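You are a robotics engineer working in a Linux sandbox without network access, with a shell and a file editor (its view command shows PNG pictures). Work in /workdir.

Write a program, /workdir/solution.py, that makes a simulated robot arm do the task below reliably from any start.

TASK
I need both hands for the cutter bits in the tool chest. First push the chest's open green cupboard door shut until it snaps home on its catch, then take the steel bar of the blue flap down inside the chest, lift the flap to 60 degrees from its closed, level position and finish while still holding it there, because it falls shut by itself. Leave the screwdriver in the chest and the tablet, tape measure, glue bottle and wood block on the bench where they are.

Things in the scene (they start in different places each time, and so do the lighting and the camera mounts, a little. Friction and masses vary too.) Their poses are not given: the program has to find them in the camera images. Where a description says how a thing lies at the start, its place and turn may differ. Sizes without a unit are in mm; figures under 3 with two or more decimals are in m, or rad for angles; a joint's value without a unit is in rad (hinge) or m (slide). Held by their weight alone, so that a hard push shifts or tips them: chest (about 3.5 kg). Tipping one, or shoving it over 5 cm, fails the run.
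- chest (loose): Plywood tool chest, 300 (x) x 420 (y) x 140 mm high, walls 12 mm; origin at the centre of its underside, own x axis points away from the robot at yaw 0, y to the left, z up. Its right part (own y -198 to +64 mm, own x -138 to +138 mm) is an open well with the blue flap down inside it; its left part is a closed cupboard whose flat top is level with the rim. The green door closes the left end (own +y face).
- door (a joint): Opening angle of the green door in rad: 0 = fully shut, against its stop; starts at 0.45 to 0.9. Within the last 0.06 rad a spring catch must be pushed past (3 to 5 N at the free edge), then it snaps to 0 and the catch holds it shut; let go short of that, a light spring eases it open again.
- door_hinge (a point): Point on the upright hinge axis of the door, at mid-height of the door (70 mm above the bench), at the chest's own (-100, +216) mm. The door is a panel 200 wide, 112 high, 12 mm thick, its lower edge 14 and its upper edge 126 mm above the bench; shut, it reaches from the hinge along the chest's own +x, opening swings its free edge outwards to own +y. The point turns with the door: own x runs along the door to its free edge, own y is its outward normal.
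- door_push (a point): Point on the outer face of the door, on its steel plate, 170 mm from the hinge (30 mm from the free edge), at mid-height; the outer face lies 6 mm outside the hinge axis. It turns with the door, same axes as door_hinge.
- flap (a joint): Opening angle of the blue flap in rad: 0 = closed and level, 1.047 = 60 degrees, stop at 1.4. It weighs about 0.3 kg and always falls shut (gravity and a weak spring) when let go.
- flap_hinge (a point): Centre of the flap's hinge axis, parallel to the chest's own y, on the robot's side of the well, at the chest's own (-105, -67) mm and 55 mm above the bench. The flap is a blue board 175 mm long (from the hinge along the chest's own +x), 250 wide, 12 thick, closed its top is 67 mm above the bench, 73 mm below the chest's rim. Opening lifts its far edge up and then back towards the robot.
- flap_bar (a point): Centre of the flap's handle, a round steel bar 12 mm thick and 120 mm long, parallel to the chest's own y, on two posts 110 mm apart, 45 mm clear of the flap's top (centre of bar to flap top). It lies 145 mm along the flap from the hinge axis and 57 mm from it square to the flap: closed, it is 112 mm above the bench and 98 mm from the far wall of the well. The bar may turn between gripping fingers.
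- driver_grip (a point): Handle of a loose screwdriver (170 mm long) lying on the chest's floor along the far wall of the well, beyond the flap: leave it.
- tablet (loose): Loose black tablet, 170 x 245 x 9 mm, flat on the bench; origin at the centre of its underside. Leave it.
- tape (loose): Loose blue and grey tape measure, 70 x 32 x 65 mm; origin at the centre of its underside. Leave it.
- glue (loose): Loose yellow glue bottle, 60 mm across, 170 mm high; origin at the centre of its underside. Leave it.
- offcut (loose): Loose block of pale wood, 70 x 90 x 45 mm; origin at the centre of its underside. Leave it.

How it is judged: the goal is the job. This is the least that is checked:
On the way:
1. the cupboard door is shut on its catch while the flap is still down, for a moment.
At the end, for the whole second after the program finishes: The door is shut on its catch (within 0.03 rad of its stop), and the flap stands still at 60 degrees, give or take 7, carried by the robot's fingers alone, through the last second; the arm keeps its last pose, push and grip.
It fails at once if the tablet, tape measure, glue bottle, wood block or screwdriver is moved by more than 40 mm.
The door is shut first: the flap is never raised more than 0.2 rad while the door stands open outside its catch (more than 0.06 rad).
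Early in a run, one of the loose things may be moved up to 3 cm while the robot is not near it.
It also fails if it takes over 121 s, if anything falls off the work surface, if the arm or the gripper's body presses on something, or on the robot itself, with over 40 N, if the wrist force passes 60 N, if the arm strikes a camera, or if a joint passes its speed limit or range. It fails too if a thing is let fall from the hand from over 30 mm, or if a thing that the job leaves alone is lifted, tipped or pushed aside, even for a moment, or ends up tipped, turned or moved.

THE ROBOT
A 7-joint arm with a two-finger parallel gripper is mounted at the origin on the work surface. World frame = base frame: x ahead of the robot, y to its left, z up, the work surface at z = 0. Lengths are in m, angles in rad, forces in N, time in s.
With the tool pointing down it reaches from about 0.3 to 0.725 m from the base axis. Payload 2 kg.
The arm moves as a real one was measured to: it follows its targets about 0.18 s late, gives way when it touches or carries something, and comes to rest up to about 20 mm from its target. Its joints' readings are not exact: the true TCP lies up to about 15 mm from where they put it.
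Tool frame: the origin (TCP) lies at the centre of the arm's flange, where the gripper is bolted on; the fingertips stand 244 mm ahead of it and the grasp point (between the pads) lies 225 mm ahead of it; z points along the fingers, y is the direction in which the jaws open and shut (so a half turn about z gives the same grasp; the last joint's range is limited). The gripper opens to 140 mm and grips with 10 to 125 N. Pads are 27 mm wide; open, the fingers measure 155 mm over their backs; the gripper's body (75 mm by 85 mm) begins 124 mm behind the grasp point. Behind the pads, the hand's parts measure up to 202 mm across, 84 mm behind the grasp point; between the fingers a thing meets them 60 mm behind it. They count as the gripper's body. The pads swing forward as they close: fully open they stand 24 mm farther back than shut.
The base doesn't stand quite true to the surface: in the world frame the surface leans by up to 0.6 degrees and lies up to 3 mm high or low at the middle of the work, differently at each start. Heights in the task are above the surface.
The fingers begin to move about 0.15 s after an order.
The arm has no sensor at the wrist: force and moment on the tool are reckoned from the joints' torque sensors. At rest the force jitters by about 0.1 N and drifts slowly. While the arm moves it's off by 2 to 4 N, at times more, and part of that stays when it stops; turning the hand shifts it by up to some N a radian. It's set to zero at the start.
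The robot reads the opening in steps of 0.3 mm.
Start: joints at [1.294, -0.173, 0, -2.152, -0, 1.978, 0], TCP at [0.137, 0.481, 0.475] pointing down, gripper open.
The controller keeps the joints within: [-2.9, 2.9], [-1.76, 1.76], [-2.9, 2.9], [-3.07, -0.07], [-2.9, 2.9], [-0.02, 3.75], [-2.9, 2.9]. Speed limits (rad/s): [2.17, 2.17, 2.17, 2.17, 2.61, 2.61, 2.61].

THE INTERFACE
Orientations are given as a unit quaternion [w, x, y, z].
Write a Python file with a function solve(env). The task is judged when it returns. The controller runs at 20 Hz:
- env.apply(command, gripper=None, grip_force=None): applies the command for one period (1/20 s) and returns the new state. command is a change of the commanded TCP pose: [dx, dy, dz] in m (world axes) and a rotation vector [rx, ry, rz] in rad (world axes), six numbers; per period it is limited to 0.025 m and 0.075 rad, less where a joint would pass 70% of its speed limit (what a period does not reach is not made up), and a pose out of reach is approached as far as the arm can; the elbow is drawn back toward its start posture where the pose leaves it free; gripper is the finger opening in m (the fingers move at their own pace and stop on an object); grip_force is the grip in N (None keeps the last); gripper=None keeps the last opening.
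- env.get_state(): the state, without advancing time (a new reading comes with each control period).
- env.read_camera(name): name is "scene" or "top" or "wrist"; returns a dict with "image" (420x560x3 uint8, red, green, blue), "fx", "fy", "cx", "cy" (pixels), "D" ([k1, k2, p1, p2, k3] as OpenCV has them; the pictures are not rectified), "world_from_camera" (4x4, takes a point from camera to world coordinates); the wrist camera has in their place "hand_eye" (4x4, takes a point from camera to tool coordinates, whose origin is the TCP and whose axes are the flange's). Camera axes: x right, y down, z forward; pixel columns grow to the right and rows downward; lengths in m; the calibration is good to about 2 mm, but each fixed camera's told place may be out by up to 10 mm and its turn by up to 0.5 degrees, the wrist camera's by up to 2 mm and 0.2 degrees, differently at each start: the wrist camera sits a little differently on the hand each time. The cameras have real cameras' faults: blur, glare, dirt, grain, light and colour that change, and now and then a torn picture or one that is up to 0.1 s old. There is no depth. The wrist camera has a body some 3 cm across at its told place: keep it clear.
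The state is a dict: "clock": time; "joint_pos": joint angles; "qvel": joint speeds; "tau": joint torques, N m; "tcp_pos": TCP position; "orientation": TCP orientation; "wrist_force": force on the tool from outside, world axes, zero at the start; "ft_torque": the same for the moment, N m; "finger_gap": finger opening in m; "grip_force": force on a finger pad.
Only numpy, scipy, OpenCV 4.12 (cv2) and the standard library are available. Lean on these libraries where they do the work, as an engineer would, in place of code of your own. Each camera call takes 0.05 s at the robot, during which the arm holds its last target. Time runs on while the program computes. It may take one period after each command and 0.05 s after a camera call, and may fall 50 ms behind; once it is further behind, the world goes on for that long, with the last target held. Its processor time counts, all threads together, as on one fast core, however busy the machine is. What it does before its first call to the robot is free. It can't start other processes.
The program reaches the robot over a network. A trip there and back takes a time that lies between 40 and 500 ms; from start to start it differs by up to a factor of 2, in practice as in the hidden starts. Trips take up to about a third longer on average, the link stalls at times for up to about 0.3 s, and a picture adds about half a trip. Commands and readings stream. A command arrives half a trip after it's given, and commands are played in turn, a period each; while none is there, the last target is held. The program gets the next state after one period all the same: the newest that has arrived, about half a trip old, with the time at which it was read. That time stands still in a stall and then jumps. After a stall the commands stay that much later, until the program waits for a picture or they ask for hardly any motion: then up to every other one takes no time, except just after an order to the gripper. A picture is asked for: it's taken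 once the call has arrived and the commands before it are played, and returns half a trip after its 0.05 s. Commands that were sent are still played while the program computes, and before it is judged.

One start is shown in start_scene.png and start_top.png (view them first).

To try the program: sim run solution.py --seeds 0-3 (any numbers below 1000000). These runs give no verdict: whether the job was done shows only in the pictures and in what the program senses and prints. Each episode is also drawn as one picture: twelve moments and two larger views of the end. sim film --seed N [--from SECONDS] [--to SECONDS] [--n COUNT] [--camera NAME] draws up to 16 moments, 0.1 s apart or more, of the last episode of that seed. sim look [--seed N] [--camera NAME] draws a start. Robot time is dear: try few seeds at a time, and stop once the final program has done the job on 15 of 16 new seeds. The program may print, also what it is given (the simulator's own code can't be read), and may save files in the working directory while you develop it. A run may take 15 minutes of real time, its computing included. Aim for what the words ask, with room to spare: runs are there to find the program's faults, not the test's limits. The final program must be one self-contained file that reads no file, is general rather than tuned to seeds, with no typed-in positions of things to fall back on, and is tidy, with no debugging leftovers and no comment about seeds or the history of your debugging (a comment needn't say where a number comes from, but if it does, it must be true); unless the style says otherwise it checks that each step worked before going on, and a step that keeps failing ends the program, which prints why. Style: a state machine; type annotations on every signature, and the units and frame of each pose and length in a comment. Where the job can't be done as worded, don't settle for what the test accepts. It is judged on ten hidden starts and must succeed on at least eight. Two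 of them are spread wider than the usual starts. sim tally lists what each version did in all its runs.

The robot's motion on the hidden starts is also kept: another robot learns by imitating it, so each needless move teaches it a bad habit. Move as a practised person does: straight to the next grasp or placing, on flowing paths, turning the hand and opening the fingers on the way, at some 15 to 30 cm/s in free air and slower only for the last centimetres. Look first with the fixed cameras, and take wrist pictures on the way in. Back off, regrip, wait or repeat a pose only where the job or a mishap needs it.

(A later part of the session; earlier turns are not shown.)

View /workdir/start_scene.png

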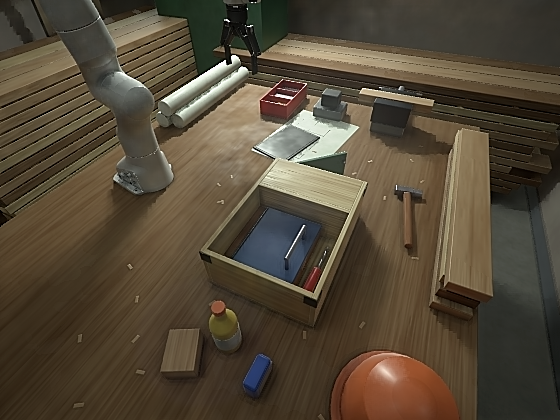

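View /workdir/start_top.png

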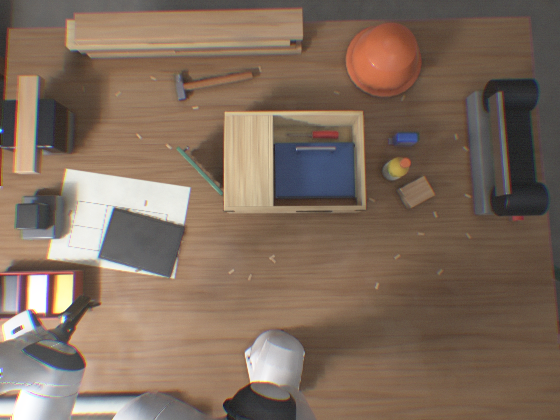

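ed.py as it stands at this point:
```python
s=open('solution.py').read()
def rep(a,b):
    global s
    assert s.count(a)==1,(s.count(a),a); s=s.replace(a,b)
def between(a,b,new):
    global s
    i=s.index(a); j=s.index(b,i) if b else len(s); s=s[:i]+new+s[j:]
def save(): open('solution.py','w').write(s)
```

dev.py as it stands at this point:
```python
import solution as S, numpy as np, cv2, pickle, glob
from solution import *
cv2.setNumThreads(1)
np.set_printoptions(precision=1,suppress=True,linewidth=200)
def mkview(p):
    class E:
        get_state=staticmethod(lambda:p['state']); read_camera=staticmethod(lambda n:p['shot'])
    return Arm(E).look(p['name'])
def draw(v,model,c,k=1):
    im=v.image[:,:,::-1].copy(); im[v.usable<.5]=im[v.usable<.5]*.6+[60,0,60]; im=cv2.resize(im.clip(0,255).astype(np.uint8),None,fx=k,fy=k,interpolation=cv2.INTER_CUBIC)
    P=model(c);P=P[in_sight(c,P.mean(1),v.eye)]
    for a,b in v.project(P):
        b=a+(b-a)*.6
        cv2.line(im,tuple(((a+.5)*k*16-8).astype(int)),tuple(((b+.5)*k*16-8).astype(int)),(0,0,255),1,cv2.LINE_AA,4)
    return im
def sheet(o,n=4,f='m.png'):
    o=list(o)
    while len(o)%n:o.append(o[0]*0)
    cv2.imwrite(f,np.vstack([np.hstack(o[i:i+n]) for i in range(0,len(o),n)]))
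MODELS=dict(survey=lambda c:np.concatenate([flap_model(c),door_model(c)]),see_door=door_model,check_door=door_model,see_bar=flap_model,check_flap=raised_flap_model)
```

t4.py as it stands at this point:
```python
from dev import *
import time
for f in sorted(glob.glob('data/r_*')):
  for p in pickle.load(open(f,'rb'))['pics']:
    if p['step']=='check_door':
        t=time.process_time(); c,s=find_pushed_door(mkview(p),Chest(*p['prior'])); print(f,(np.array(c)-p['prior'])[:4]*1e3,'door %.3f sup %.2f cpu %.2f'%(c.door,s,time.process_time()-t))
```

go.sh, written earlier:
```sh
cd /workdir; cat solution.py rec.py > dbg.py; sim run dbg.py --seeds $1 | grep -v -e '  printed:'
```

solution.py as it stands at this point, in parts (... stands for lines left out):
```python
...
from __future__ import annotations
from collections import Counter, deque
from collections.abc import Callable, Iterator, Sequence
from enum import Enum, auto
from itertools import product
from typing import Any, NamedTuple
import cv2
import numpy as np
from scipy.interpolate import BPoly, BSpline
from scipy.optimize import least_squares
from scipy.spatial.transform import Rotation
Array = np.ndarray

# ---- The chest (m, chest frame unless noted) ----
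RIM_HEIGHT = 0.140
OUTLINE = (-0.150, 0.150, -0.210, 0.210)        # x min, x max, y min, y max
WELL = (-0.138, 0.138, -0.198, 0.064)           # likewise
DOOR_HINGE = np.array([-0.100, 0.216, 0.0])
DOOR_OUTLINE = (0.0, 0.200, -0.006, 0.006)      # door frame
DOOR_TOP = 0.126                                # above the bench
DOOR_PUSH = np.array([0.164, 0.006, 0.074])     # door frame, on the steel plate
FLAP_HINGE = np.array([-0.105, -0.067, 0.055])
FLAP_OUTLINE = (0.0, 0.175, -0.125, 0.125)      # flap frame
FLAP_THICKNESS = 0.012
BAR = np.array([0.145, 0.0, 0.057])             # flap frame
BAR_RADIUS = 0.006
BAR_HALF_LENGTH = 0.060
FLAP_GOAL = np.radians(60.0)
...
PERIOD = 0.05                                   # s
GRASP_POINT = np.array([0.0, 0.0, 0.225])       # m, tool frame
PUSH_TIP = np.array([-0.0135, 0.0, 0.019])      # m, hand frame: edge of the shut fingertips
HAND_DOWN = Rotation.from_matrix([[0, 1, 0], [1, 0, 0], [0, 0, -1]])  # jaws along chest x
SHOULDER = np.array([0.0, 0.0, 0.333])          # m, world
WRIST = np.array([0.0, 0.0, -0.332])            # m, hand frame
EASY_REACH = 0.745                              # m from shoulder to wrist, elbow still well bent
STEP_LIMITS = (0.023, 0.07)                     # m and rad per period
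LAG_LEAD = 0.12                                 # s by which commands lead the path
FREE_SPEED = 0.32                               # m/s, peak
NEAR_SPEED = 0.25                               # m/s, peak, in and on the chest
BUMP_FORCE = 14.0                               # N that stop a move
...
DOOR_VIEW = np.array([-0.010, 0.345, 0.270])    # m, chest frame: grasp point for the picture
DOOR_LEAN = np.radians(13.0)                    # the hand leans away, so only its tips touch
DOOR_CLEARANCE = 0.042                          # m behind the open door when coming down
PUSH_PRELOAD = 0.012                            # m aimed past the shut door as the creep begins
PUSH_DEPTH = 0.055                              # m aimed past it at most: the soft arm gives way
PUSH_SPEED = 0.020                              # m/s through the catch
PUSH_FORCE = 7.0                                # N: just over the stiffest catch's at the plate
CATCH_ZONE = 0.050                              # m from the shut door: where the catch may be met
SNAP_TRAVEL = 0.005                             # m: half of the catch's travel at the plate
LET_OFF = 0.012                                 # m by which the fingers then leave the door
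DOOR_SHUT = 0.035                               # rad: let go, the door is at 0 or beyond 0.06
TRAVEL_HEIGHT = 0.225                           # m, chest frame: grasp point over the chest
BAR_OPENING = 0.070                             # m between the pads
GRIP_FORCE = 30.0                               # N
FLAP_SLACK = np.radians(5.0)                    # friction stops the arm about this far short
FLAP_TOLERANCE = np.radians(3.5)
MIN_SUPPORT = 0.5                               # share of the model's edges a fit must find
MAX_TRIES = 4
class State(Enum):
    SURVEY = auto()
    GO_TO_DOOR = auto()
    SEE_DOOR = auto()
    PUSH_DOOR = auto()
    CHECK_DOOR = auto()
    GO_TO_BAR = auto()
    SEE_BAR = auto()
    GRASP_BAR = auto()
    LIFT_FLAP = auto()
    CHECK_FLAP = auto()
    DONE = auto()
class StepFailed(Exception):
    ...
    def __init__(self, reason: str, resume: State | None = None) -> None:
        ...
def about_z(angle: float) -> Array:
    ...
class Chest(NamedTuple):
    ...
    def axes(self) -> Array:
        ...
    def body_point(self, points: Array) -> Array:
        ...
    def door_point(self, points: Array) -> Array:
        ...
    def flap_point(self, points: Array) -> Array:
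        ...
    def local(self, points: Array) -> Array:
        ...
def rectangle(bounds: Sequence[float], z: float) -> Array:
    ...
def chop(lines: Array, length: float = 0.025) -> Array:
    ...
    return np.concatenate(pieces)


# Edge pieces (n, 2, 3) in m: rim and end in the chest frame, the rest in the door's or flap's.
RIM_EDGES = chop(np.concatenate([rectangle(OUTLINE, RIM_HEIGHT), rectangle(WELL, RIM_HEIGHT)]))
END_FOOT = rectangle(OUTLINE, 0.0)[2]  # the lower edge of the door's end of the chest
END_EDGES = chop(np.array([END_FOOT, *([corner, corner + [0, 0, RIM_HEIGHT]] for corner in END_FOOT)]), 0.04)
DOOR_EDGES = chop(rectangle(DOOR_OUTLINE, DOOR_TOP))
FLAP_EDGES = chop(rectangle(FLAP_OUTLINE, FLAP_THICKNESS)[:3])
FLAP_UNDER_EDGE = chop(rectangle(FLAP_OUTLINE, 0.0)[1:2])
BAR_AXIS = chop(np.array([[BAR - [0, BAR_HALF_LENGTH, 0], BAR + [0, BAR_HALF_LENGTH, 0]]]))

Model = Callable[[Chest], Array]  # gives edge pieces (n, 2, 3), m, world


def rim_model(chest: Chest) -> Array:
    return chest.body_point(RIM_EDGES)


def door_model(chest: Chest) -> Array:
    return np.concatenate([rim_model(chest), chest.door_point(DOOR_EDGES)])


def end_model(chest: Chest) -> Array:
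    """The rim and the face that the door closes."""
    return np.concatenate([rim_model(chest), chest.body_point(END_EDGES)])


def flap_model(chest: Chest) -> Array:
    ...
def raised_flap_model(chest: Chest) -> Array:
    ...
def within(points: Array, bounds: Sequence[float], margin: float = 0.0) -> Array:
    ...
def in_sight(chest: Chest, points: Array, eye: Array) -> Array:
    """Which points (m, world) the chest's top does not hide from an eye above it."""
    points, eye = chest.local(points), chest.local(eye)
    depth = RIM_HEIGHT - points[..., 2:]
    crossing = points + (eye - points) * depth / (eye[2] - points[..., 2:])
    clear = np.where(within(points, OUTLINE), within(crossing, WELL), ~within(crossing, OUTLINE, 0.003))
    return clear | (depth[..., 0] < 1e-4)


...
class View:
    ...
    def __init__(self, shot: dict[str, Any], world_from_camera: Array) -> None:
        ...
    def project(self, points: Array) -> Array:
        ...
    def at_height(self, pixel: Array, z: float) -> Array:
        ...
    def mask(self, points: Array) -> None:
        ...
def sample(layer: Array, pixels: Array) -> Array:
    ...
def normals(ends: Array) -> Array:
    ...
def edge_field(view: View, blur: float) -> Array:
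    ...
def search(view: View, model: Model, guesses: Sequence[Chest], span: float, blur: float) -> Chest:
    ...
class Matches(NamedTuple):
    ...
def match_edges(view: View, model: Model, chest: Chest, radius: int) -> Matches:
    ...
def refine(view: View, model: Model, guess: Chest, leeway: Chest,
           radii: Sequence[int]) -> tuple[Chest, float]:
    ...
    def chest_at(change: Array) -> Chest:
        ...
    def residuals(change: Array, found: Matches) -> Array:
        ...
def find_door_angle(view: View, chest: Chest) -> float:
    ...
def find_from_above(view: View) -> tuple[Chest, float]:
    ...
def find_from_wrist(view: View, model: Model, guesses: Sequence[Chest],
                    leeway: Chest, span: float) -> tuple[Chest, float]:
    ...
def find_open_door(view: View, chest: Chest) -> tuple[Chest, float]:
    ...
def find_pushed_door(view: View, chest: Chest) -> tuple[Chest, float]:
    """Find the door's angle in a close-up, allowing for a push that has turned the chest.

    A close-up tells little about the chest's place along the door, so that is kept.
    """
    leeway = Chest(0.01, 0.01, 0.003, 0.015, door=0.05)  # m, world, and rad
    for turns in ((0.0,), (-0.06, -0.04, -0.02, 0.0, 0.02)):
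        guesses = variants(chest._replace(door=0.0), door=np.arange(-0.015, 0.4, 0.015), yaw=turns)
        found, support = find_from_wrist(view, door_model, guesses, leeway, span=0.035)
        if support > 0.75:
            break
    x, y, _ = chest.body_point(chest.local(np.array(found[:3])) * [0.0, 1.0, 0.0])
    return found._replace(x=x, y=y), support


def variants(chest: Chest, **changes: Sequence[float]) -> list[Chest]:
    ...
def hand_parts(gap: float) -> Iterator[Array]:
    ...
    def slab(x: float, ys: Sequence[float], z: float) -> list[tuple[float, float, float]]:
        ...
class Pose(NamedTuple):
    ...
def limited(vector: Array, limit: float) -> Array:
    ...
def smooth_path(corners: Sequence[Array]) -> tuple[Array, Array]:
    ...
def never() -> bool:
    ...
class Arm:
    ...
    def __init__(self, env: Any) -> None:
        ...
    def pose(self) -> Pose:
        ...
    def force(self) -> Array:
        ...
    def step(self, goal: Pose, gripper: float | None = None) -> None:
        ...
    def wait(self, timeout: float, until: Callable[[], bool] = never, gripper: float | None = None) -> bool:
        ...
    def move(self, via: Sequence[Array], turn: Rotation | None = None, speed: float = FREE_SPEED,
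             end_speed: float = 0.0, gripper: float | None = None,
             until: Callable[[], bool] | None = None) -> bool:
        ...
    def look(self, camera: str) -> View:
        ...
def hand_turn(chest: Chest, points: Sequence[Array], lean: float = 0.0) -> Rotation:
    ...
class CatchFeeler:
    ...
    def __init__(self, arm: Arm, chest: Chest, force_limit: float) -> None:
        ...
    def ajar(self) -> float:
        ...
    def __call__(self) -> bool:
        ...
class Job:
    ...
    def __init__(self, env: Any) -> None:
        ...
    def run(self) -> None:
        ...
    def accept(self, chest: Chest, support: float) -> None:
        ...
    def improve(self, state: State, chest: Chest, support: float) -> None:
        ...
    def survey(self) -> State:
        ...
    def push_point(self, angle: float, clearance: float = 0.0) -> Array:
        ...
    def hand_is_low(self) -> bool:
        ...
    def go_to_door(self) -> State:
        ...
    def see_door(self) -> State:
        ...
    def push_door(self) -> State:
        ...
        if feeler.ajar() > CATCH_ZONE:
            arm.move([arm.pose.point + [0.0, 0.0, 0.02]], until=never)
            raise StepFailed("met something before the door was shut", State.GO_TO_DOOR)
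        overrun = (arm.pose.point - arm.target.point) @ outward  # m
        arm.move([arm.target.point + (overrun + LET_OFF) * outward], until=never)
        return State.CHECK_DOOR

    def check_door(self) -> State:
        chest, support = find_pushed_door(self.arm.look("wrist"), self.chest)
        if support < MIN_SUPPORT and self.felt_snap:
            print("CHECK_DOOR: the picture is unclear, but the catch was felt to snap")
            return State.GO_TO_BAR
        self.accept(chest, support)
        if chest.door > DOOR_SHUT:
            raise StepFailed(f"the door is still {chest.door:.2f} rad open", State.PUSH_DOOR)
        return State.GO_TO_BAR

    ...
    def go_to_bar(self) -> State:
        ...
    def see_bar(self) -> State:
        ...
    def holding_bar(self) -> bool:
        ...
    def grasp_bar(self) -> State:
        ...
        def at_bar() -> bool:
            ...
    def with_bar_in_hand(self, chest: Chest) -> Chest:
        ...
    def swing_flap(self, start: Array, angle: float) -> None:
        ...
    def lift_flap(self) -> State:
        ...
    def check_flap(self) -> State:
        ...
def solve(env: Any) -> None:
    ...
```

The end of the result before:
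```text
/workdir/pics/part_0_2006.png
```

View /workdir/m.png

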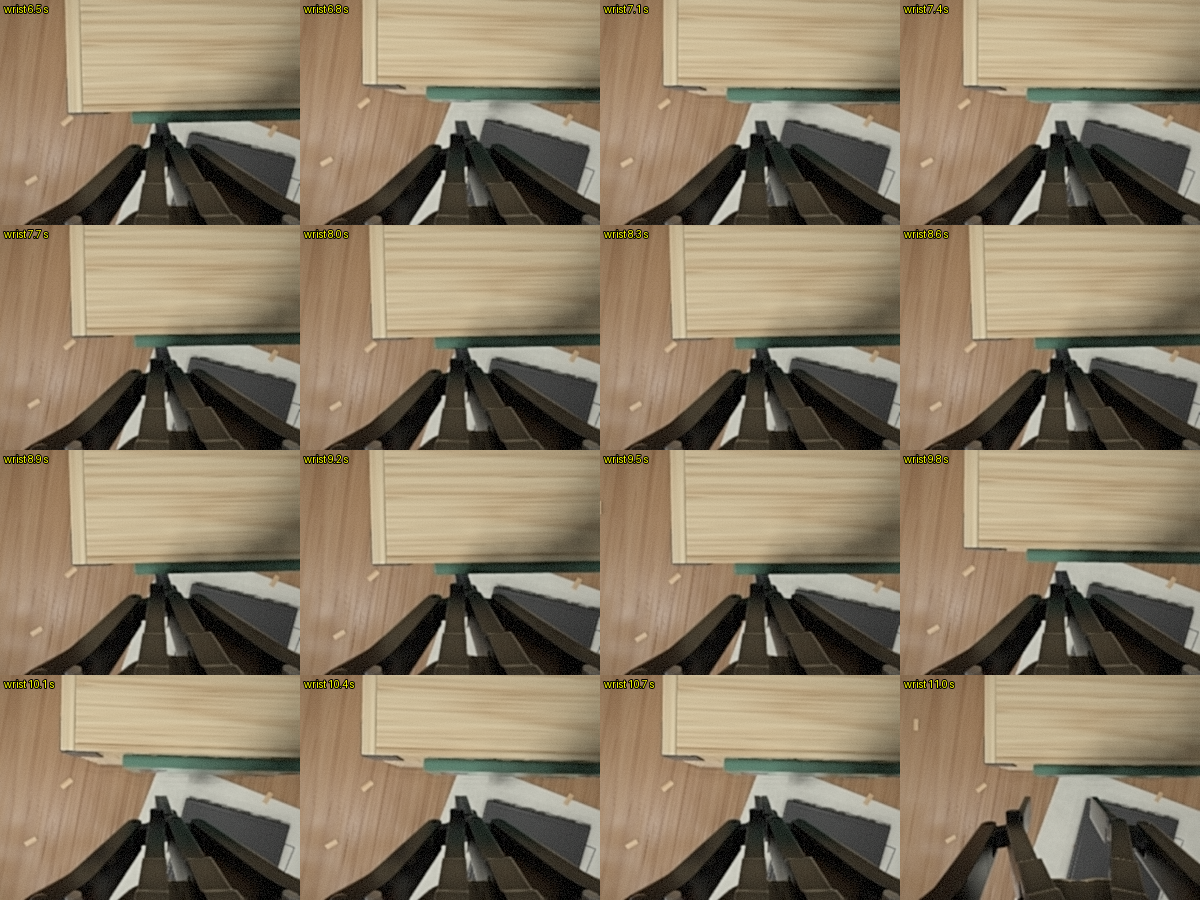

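```bash
cd /workdir; cp solution.py old_sol.py; bash go.sh 2006 | tee o1; cat > edit.py <<'E'
from ed import *
rep("DOOR_TOP = 0.126                                # above the bench","DOOR_BOTTOM, DOOR_TOP = 0.014, 0.126            # above the bench")
rep("DOOR_EDGES = chop(rectangle(DOOR_OUTLINE, DOOR_TOP))","DOOR_EDGES = chop(rectangle(DOOR_OUTLINE, DOOR_TOP))\nDOOR_LOWER_EDGE = chop(rectangle(DOOR_OUTLINE, DOOR_BOTTOM)[2:3], 0.04)")
rep('''def end_model(''','''def door_face_model(chest: Chest) -> Array:
    """Adds the lower edge of the door's outer face, which a close-up shows beside the upper."""
    return np.concatenate([door_model(chest), chest.door_point(DOOR_LOWER_EDGE)])


def end_model(''')
rep("the chest's top does not hide from an eye above it.","the chest's top and the door do not hide from an eye above them.")
rep("    return clear | (depth[..., 0] < 1e-4)","""    if (eye - DOOR_HINGE) @ about_z(chest.door)[:, 1] < DOOR_OUTLINE[3] + 0.008:  # outer face edge-on or unseen
        clear &= ~np.isclose(points[..., 2], DOOR_BOTTOM)
    return clear | (depth[..., 0] < 1e-4)""")
rep("find_from_wrist(view, door_model, guesses, leeway, span=0.035)","find_from_wrist(view, door_face_model, guesses, leeway, span=0.035)")
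save()
E
python3 edit.py; cat > t4.py <<'E'
from dev import *
import time, old_sol
o=[]
for f in sorted(glob.glob('data/r_*')):
  for p in pickle.load(open(f,'rb'))['pics']:
    if p['step']=='check_door':
        v=mkview(p); c0,s0=old_sol.find_pushed_door(v,old_sol.Chest(*p['prior']))
        t=time.process_time(); c,s=find_pushed_door(v,Chest(*p['prior'])); print(f,'old %.3f %.2f  new %.3f sup %.2f cpu %.2f'%(c0.door,s0,c.door,s,time.process_time()-t),'eye y %.0f'%(c.local(v.eye)[1]*1e3))
        o.append(draw(v,door_face_model,c)[60:270])
sheet(o)
E
python3 t4.py
```

View /workdir/m.png

```text
seed 2006: ran (19.86 s, 0.42 s of it while the program computed)
  peaks (forces smoothed over 0.04 s; joint_speed as a share of its limit): {'wrist_N': 9.41, 'joint_speed': 0.38}
    survey     t=0.4 [525.6  78.7   0. ] yaw 11.6 door 0.670 flap 0.0 sup 0.87 cpu 0.17
    see_door   t=2.9 [523.2  73.8   2.1] yaw 11.5 door 0.700 flap 0.0 sup 0.88 cpu 0.13
    check_door t=6.9 [523.7  71.4   5. ] yaw 11.6 door 0.043 flap 0.0 sup 0.80 cpu 0.13
    CHECK_DOOR: the door is still 0.04 rad open; trying again
    check_door t=10.0 [522.8  75.9   4.6] yaw 11.4 door -0.009 flap 0.0 sup 0.94 cpu 0.16
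    see_bar    t=13.0 [516.   58.1  -1.8] yaw 10.1 door -0.009 flap 0.0 sup 0.81 cpu 0.17
    check_flap t=17.3 [514.4  59.   -3.8] yaw 9.8 door -0.009 flap 59.3 sup 0.88 cpu 0.21
    Done: door shut, flap held at 59.3 degrees
    /workdir/data/r_18938_3386.pkl
seed 2006 drawn, picture: /workdir/pics/film_43_2006.png
1 run
data/r_17656_6251.pkl old -0.011 1.00  new -0.011 sup 1.00 cpu 0.17 eye y 227
data/r_17658_6252.pkl old -0.017 0.87  new -0.017 sup 0.87 cpu 0.13 eye y 224
data/r_17666_6249.pkl old -0.013 0.82  new -0.012 sup 0.85 cpu 0.11 eye y 231
data/r_17908_9312.pkl old -0.008 0.81  new -0.010 sup 0.81 cpu 0.12 eye y 229
data/r_17909_9310.pkl old -0.021 0.80  new -0.022 sup 0.80 cpu 0.11 eye y 228
data/r_17909_9311.pkl old -0.014 1.00  new -0.015 sup 0.76 cpu 0.12 eye y 232
data/r_17910_9314.pkl old 0.007 0.94  new -0.023 sup 0.74 cpu 0.49 eye y 228
data/r_17937_10635.pkl old -0.013 0.80  new -0.014 sup 0.88 cpu 0.12 eye y 223
data/r_17940_10632.pkl old -0.013 0.93  new -0.013 sup 0.93 cpu 0.11 eye y 220
data/r_18502_19802.pkl old -0.014 0.93  new -0.014 sup 0.93 cpu 0.12 eye y 220
data/r_18502_19803.pkl old -0.011 1.00  new -0.011 sup 0.76 cpu 0.11 eye y 229
data/r_18502_19804.pkl old -0.010 0.93  new -0.010 sup 0.93 cpu 0.12 eye y 209
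data/r_18563_22789.pkl old 0.124 0.87  new 0.124 sup 0.87 cpu 0.11 eye y 239
data/r_18563_22789.pkl old -0.009 0.88  new -0.010 sup 0.88 cpu 0.55 eye y 226
data/r_18603_23870.pkl old 0.101 0.82  new 0.101 sup 0.82 cpu 0.12 eye y 239
data/r_18603_23870.pkl old -0.019 0.94  new -0.018 sup 0.77 cpu 0.12 eye y 233
data/r_18635_24949.pkl old -0.019 0.81  new -0.019 sup 0.81 cpu 0.11 eye y 226
data/r_18733_26057.pkl old 0.124 0.87  new 0.124 sup 0.87 cpu 0.12 eye y 237
data/r_18733_26057.pkl old -0.008 1.00  new -0.008 sup 1.00 cpu 0.11 eye y 224
data/r_18773_26941.pkl old 0.074 0.84  new 0.074 sup 0.84 cpu 0.12 eye y 227
data/r_18773_26941.pkl old -0.012 1.00  new -0.012 sup 1.00 cpu 0.15 eye y 227
data/r_18938_3386.pkl old 0.043 0.80  new -0.007 sup 0.80 cpu 0.12 eye y 229
data/r_18938_3386.pkl old -0.009 0.94  new -0.009 sup 0.94 cpu 0.11 eye y 223
```

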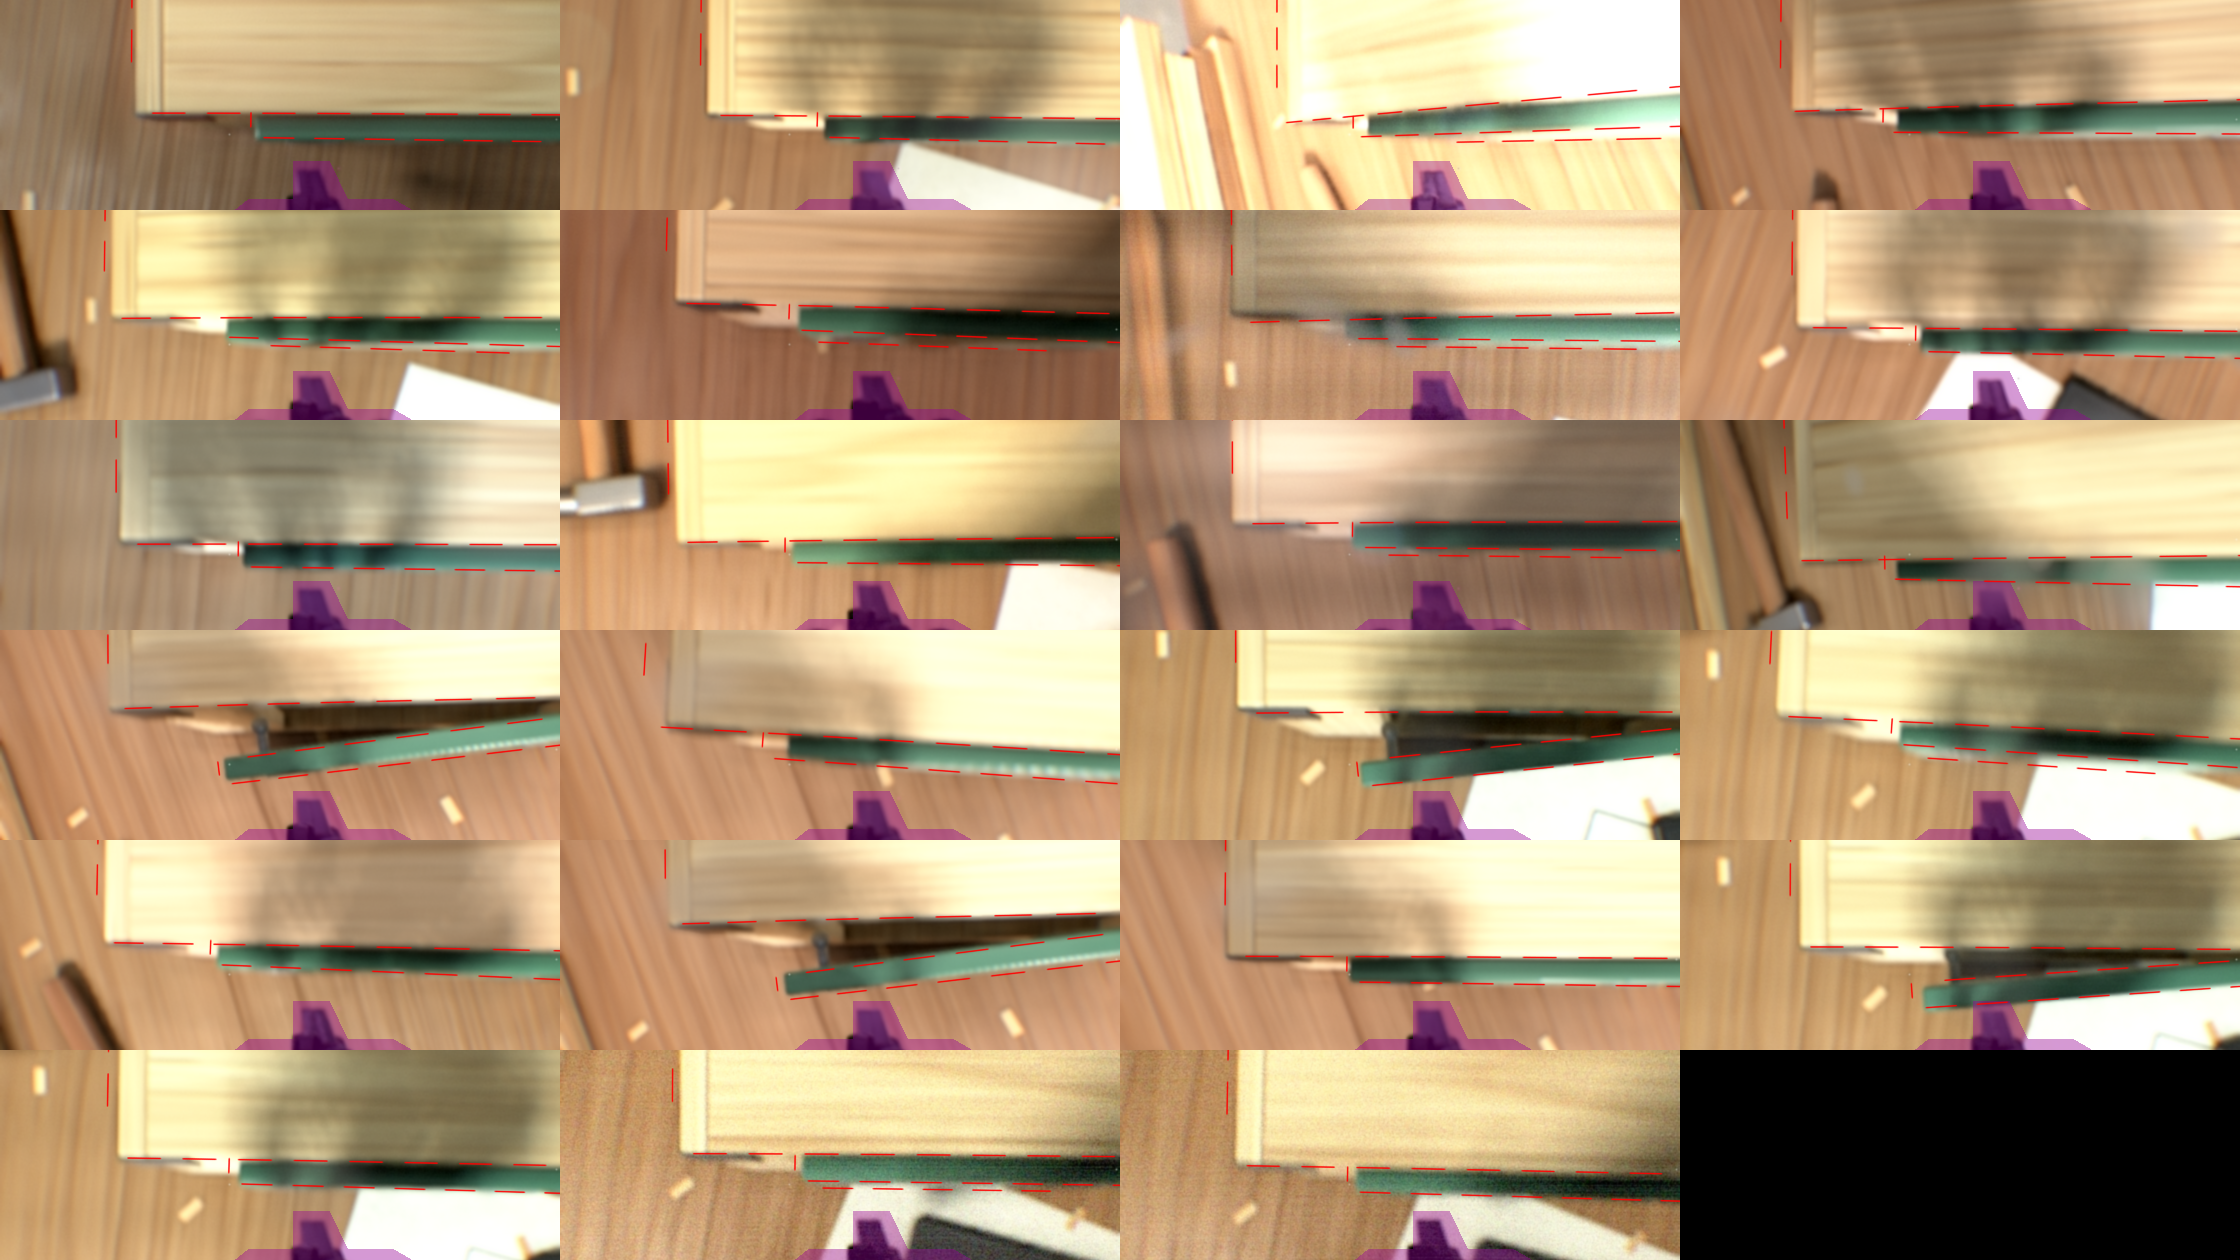

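```bash
cd /workdir; sed -i 's/if support > 0.75:/if support > 0.7:/' solution.py; sim run solution.py --seeds 3000-3007 | grep -v printed: | tee f1
```

```text
seed 3000: ran (17.45 s, 0.77 s of it while the program computed)
  peaks (forces smoothed over 0.04 s; joint_speed as a share of its limit): {'wrist_N': 6.16, 'joint_speed': 0.36}
    Done: door shut, flap held at 61.0 degrees
seed 3001: ran (16.67 s, 0.42 s of it while the program computed)
  peaks (forces smoothed over 0.04 s; joint_speed as a share of its limit): {'wrist_N': 8.12, 'joint_speed': 0.34}
    Done: door shut, flap held at 59.4 degrees
seed 3002: ran (17.27 s, 0.57 s of it while the program computed)
  peaks (forces smoothed over 0.04 s; joint_speed as a share of its limit): {'wrist_N': 9.56, 'joint_speed': 0.38}
    Done: door shut, flap held at 59.6 degrees
seed 3003: ran (15.81 s, 0.64 s of it while the program computed)
  peaks (forces smoothed over 0.04 s; joint_speed as a share of its limit): {'wrist_N': 7.37, 'joint_speed': 0.41}
    Done: door shut, flap held at 58.9 degrees
seed 3004: ran (16.07 s, 0.54 s of it while the program computed)
  peaks (forces smoothed over 0.04 s; joint_speed as a share of its limit): {'wrist_N': 6.89, 'joint_speed': 0.35}
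    Done: door shut, flap held at 59.3 degrees
seed 3005: ran (16.78 s, 0.53 s of it while the program computed)
  peaks (forces smoothed over 0.04 s; joint_speed as a share of its limit): {'wrist_N': 7.06, 'joint_speed': 0.37}
    Done: door shut, flap held at 59.6 degrees
seed 3006: ran (17.93 s, 0.72 s of it while the program computed)
  peaks (forces smoothed over 0.04 s; joint_speed as a share of its limit): {'wrist_N': 7.12, 'joint_speed': 0.36}
    Done: door shut, flap held at 60.0 degrees
seed 3007: ran (16.12 s, 0.68 s of it while the program computed)
  peaks (forces smoothed over 0.04 s; joint_speed as a share of its limit): {'wrist_N': 6.87, 'joint_speed': 0.34}
    Done: door shut, flap held at 59.2 degrees
seed 3000 drawn, picture: /workdir/pics/film_51_3000.png
seed 3001 drawn, picture: /workdir/pics/film_51_3001.png
seed 3002 drawn, picture: /workdir/pics/film_51_3002.png
seed 3003 drawn, picture: /workdir/pics/film_51_3003.png
seed 3004 drawn, picture: /workdir/pics/film_51_3004.png
seed 3005 drawn, picture: /workdir/pics/film_51_3005.png
seed 3006 drawn, picture: /workdir/pics/film_51_3006.png
seed 3007 drawn, picture: /workdir/pics/film_51_3007.png
8 run
```

```bash
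cd /workdir; sim run solution.py --seeds 3008-3015 | grep -v printed: | tee f2; python3 - <<'E'
import cv2,numpy as np,re
fs=re.findall(r'/workdir/pics/\S+png',open('f1').read()+open('f2').read())
I=[cv2.imread(f) for f in fs]
for k in (0,1):
    t=[np.hstack([cv2.resize(np.vstack([i[:225,:300],i[450:675,900:]]),None,fx=.75,fy=.75,interpolation=cv2.INTER_AREA)[:337],cv2.resize(i[675:],(900,337),interpolation=cv2.INTER_AREA)]) for i in I[8*k:8*k+8]]
    cv2.imwrite(f'end{k}.png',np.vstack([np.hstack(t[i:i+2]) for i in range(0,8,2)]))
E
sim tally | tail -8
```

View /workdir/end0.png

View /workdir/end1.png

```text
seed 3008: ran (17.19 s, 0.33 s of it while the program computed)
  peaks (forces smoothed over 0.04 s; joint_speed as a share of its limit): {'wrist_N': 7.25, 'joint_speed': 0.36}
    Done: door shut, flap held at 57.0 degrees
seed 3009: ran (17.89 s, 0.51 s of it while the program computed)
  peaks (forces smoothed over 0.04 s; joint_speed as a share of its limit): {'wrist_N': 6.97, 'joint_speed': 0.36}
    Done: door shut, flap held at 59.9 degrees
seed 3010: ran (19.11 s, 0.56 s of it while the program computed)
  peaks (forces smoothed over 0.04 s; joint_speed as a share of its limit): {'wrist_N': 7.51, 'joint_speed': 0.35}
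    Done: door shut, flap held at 59.5 degrees
seed 3011: ran (15.41 s, 0.34 s of it while the program computed)
  peaks (forces smoothed over 0.04 s; joint_speed as a share of its limit): {'wrist_N': 7.0, 'joint_speed': 0.39}
    Done: door shut, flap held at 59.8 degrees
seed 3012: ran (16.56 s, 0.4 s of it while the program computed)
  peaks (forces smoothed over 0.04 s; joint_speed as a share of its limit): {'wrist_N': 6.59, 'joint_speed': 0.37}
    Done: door shut, flap held at 59.1 degrees
seed 3013: ran (17.61 s, 0.43 s of it while the program computed)
  peaks (forces smoothed over 0.04 s; joint_speed as a share of its limit): {'wrist_N': 6.82, 'joint_speed': 0.37}
    Done: door shut, flap held at 59.2 degrees
seed 3014: ran (15.22 s, 0.28 s of it while the program computed)
  peaks (forces smoothed over 0.04 s; joint_speed as a share of its limit): {'wrist_N': 6.39, 'joint_speed': 0.37}
    Done: door shut, flap held at 58.9 degrees
seed 3015: ran (16.48 s, 0.5 s of it while the program computed)
  peaks (forces smoothed over 0.04 s; joint_speed as a share of its limit): {'wrist_N': 7.41, 'joint_speed': 0.35}
    Done: door shut, flap held at 59.2 degrees
seed 3008 drawn, picture: /workdir/pics/film_59_3008.png
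seed 3009 drawn, picture: /workdir/pics/film_59_3009.png
seed 3010 drawn, picture: /workdir/pics/film_59_3010.png
seed 3011 drawn, picture: /workdir/pics/film_59_3011.png
seed 3012 drawn, picture: /workdir/pics/film_59_3012.png
seed 3013 drawn, picture: /workdir/pics/film_59_3013.png
seed 3014 drawn, picture: /workdir/pics/film_59_3014.png
seed 3015 drawn, picture: /workdir/pics/film_59_3015.png
8 run
version 7, d1.py: 1 runs, on seeds 10; peak wrist force 18 N, highest fall 0 mm, largest shift of a thing to be left alone 16 mm
version 8, d2.py: 1 runs, on seeds 11; peak wrist force 9 N, highest fall 0 mm, largest shift of a thing to be left alone 16 mm
version 9, d3.py: 1 runs, on seeds 13; peak wrist force 11 N, highest fall 0 mm, largest shift of a thing to be left alone 10 mm
version 10, d1.py: 1 runs, on seeds 10; peak wrist force 6 N, highest fall 0 mm, largest shift of a thing to be left alone 3 mm
version 11, d2.py: 1 runs, on seeds 11; peak wrist force 6 N, highest fall 0 mm, largest shift of a thing to be left alone 0 mm
version 12, solution.py: 8 runs, on seeds 2000-2007; peak wrist force 9 N, highest fall 0 mm, largest shift of a thing to be left alone 16 mm
version 13, dbg.py: 1 runs, on seeds 2006; peak wrist force 9 N, highest fall 0 mm, largest shift of a thing to be left alone 17 mm
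version 14, solution.py as it stands: 16 runs, on seeds 3000-3015; peak wrist force 10 N, highest fall 0 mm, largest shift of a thing to be left alone 1 mm
```

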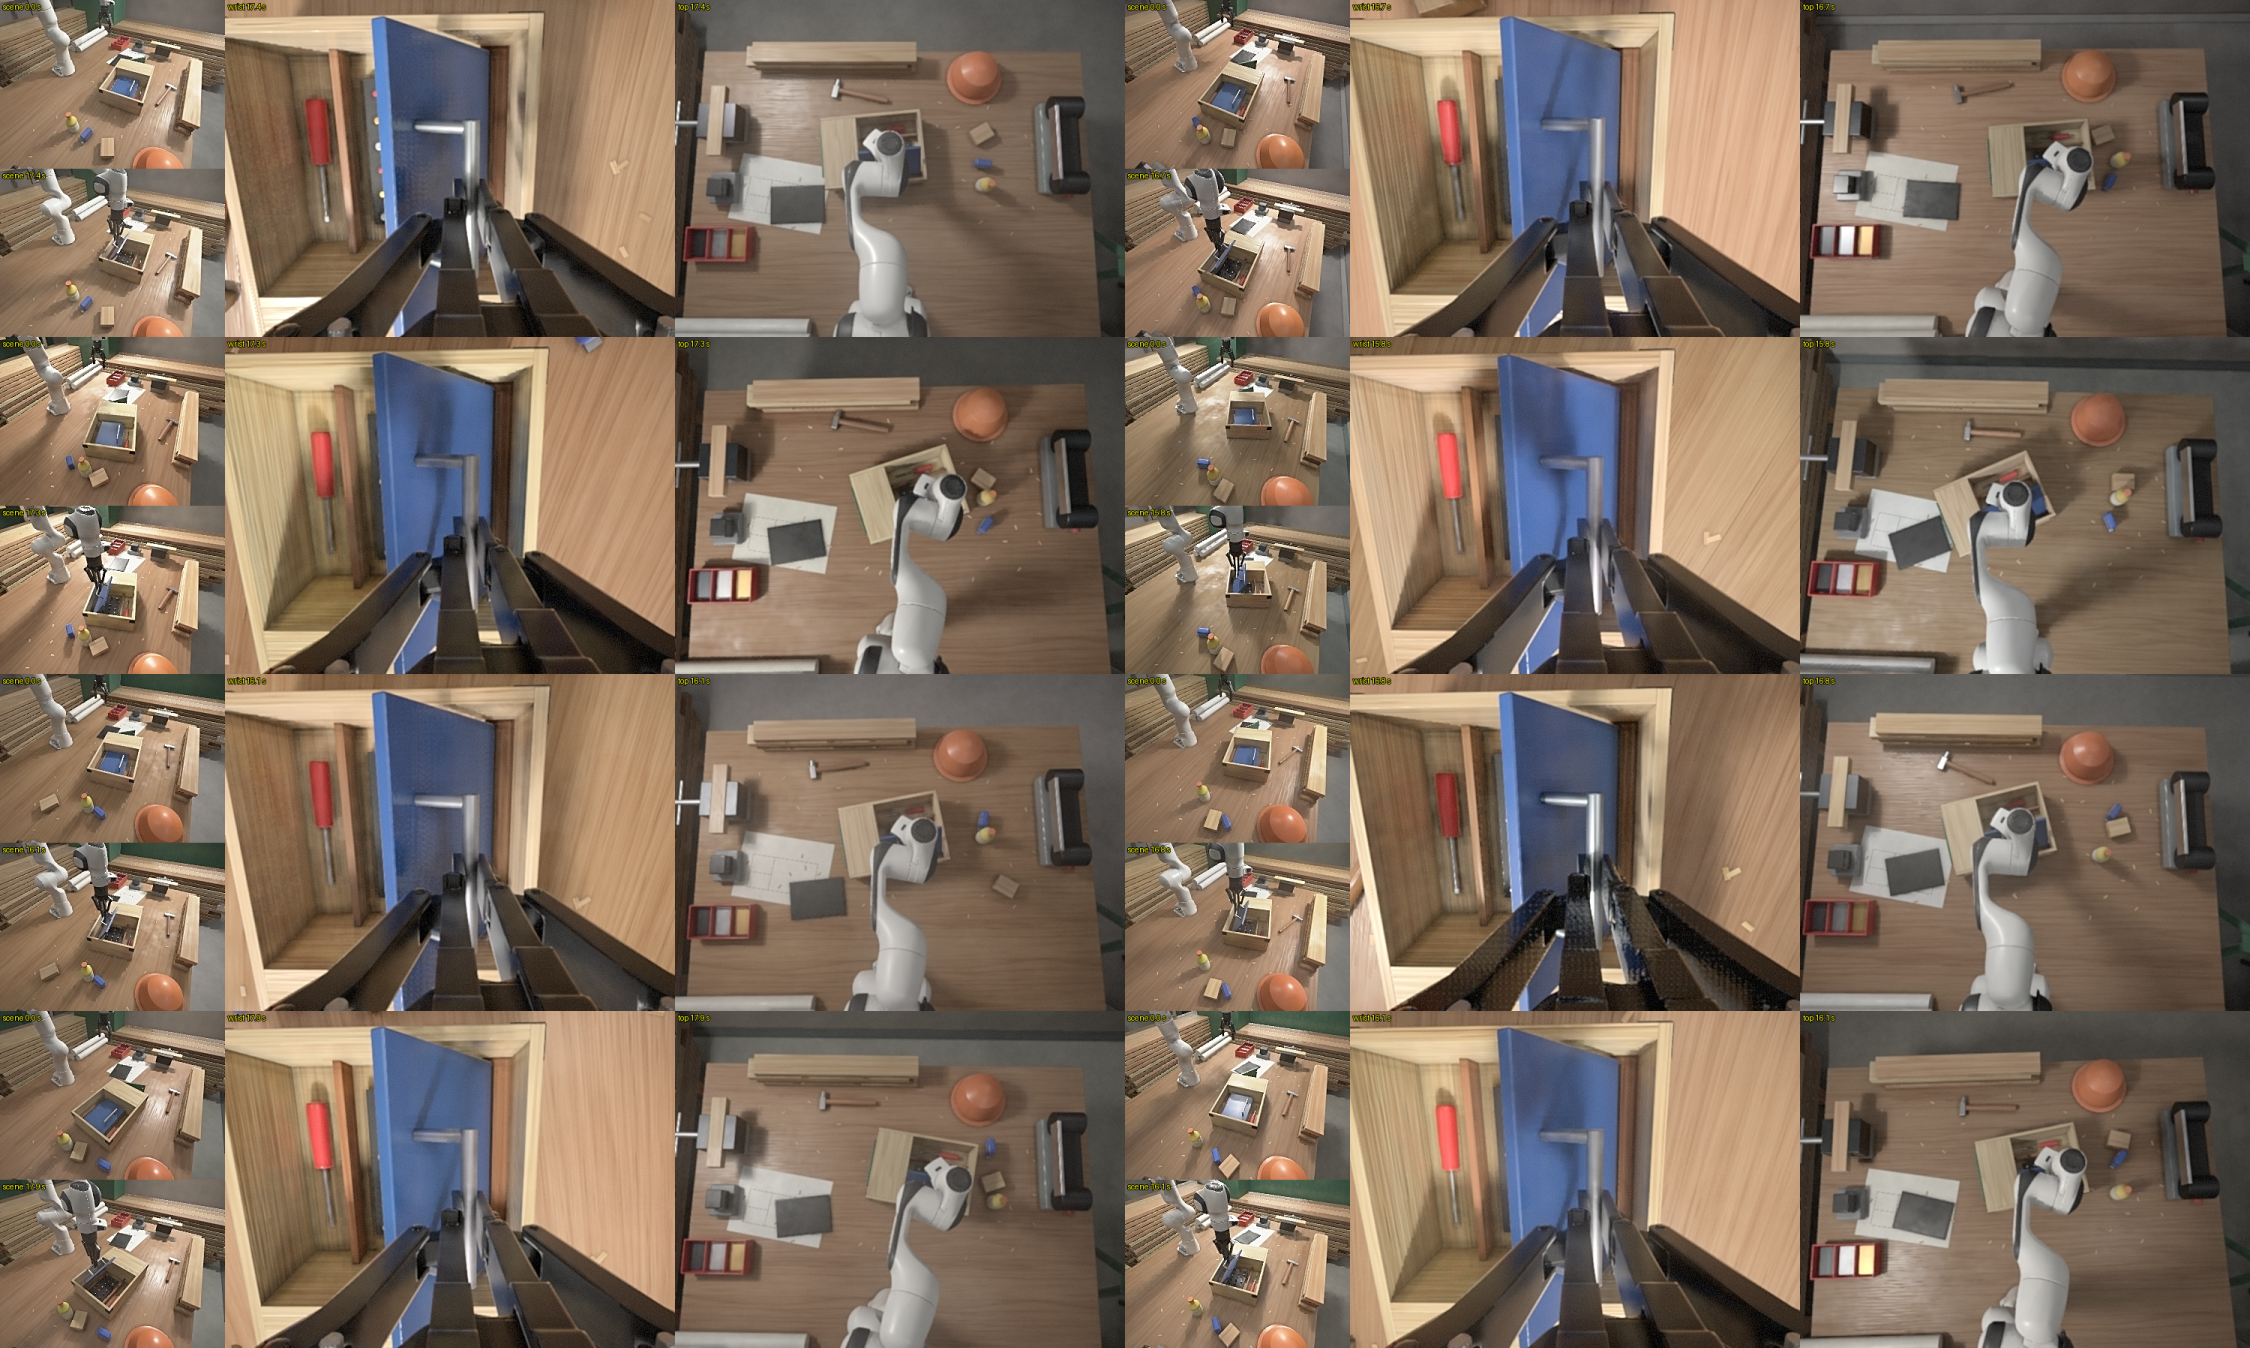

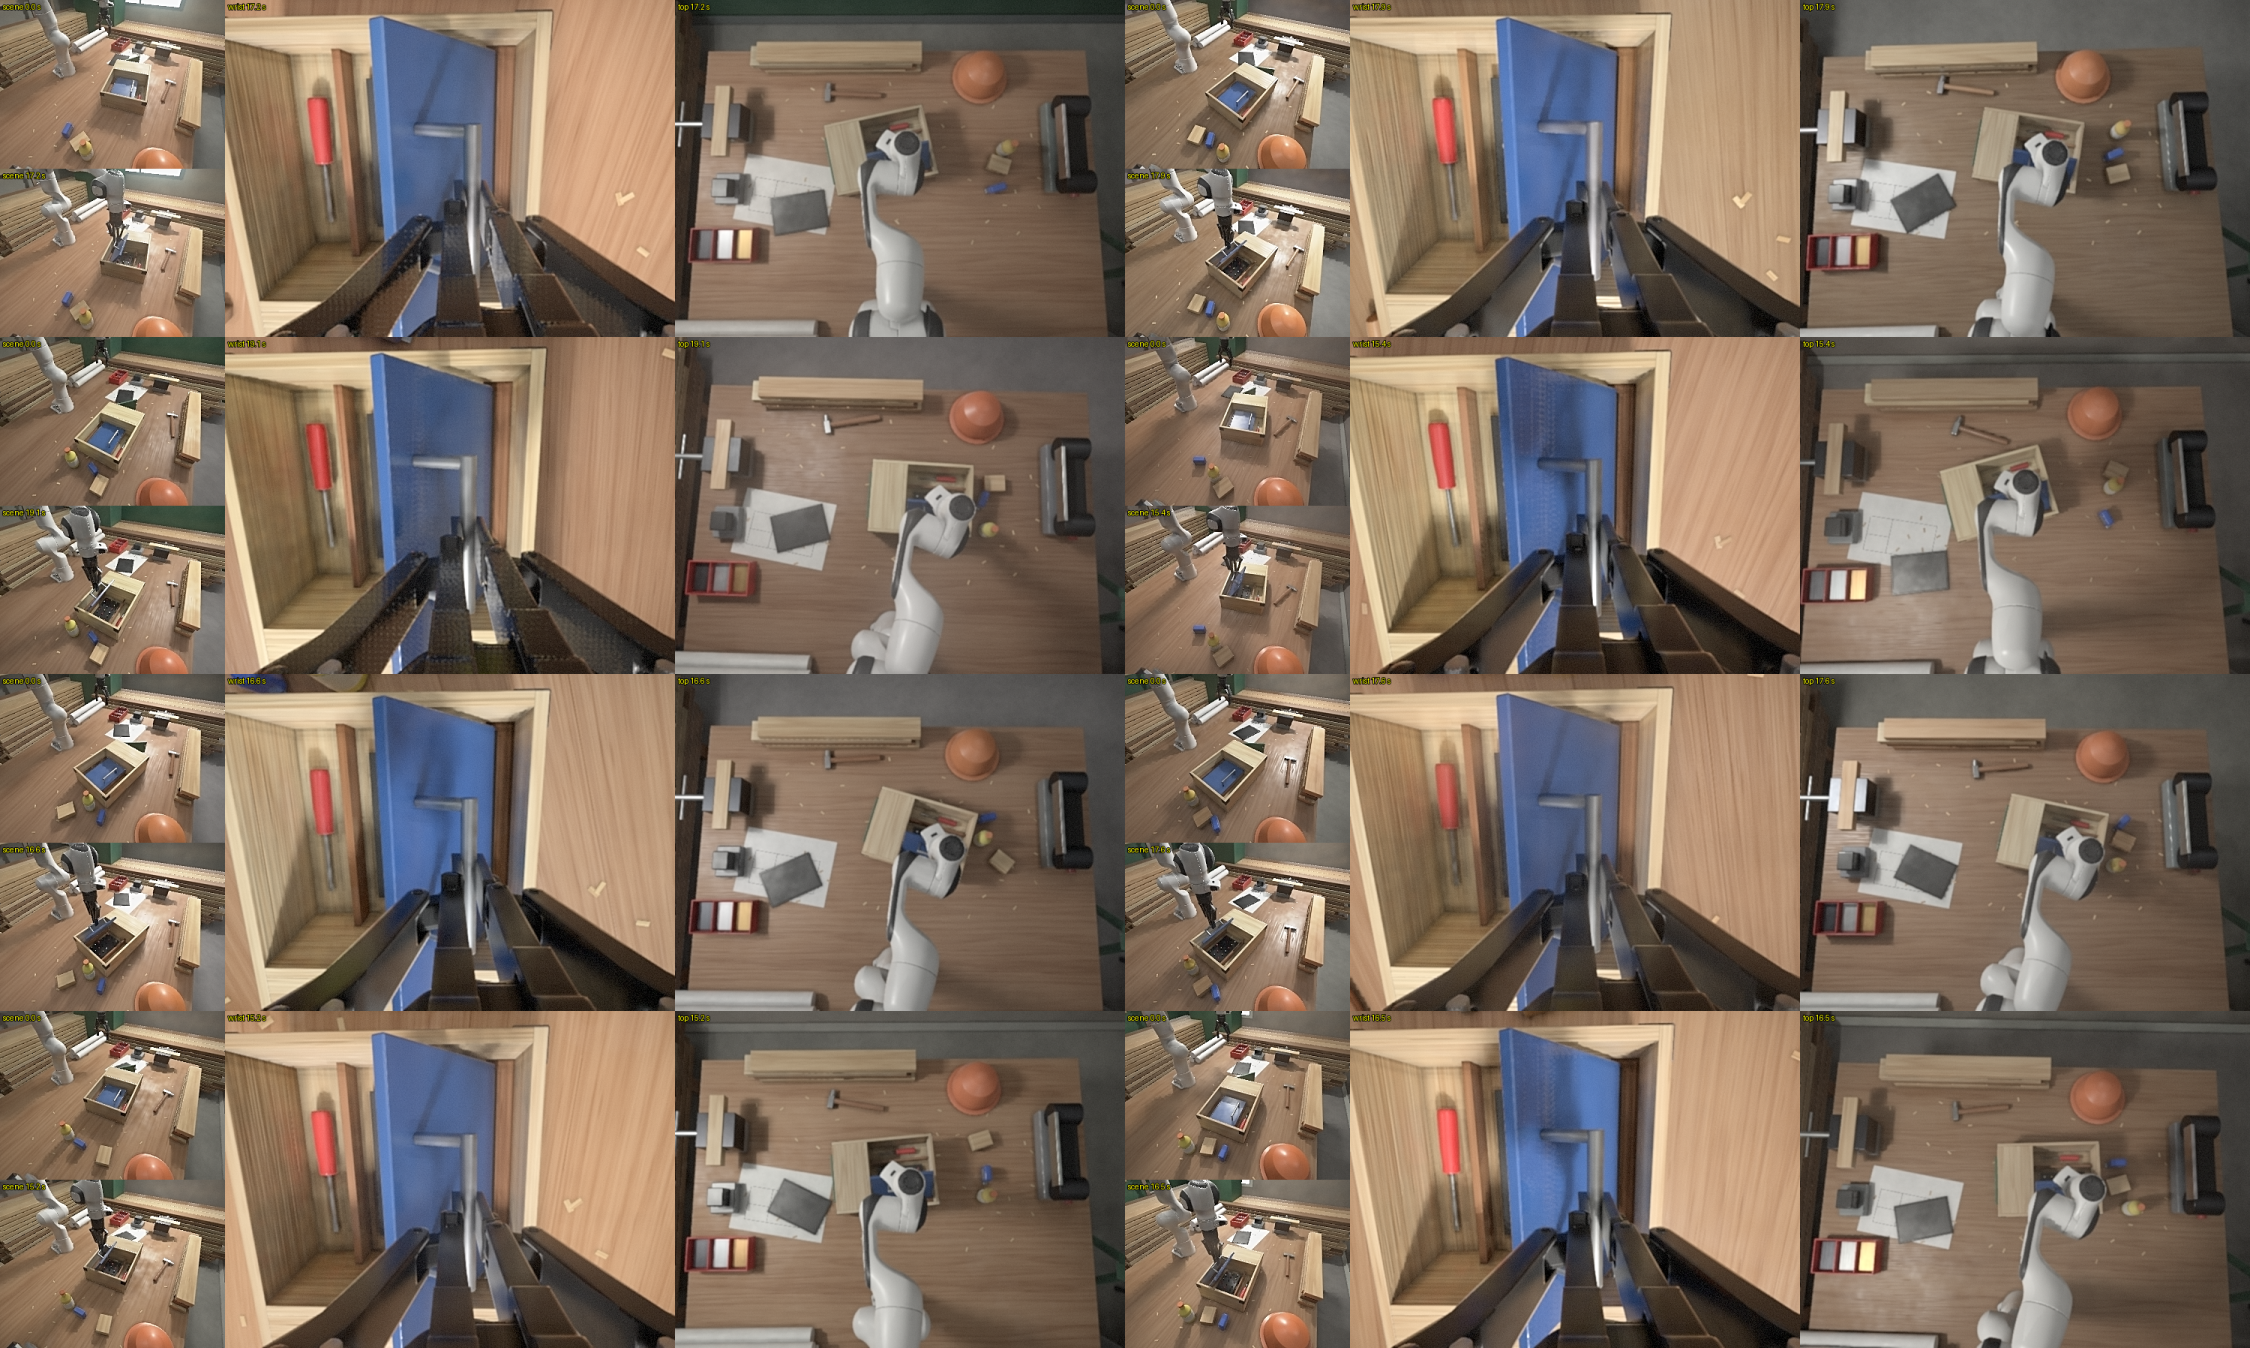

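```bash
cd /workdir; mkdir -p scratch; for f in *; do case $f in solution.py|start_*.png|pics|scratch) ;; *) mv $f scratch/;; esac; done; ls; sim tally; grep -n -i -E "seed|debug|open\(|pickle" solution.py
```

```text
pics
scratch
solution.py
start_scene.png
start_top.png
versions 1-2: 16 runs
version 3, explore.py: 1 runs, on seeds 2; peak wrist force 12 N, highest fall 0 mm, largest shift of a thing to be left alone 8 mm
version 4, dbg.py: 3 runs, on seeds 0-2; peak wrist force 11 N, highest fall 0 mm, largest shift of a thing to be left alone 0 mm
version 5, dbg.py: 6 runs, on seeds 3-8; peak wrist force 9 N, highest fall 0 mm, largest shift of a thing to be left alone 1 mm
version 6, dbg.py: 3 runs, on seeds 100,116,137; peak wrist force 8 N, highest fall 0 mm, largest shift of a thing to be left alone 1 mm
version 7, d1.py: 1 runs, on seeds 10; peak wrist force 18 N, highest fall 0 mm, largest shift of a thing to be left alone 16 mm
version 8, d2.py: 1 runs, on seeds 11; peak wrist force 9 N, highest fall 0 mm, largest shift of a thing to be left alone 16 mm
version 9, d3.py: 1 runs, on seeds 13; peak wrist force 11 N, highest fall 0 mm, largest shift of a thing to be left alone 10 mm
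version 10, d1.py: 1 runs, on seeds 10; peak wrist force 6 N, highest fall 0 mm, largest shift of a thing to be left alone 3 mm
version 11, d2.py: 1 runs, on seeds 11; peak wrist force 6 N, highest fall 0 mm, largest shift of a thing to be left alone 0 mm
version 12, solution.py: 8 runs, on seeds 2000-2007; peak wrist force 9 N, highest fall 0 mm, largest shift of a thing to be left alone 16 mm
version 13, dbg.py: 1 runs, on seeds 2006; peak wrist force 9 N, highest fall 0 mm, largest shift of a thing to be left alone 17 mm
version 14, solution.py as it stands: 16 runs, on seeds 3000-3015; peak wrist force 10 N, highest fall 0 mm, largest shift of a thing to be left alone 1 mm
```

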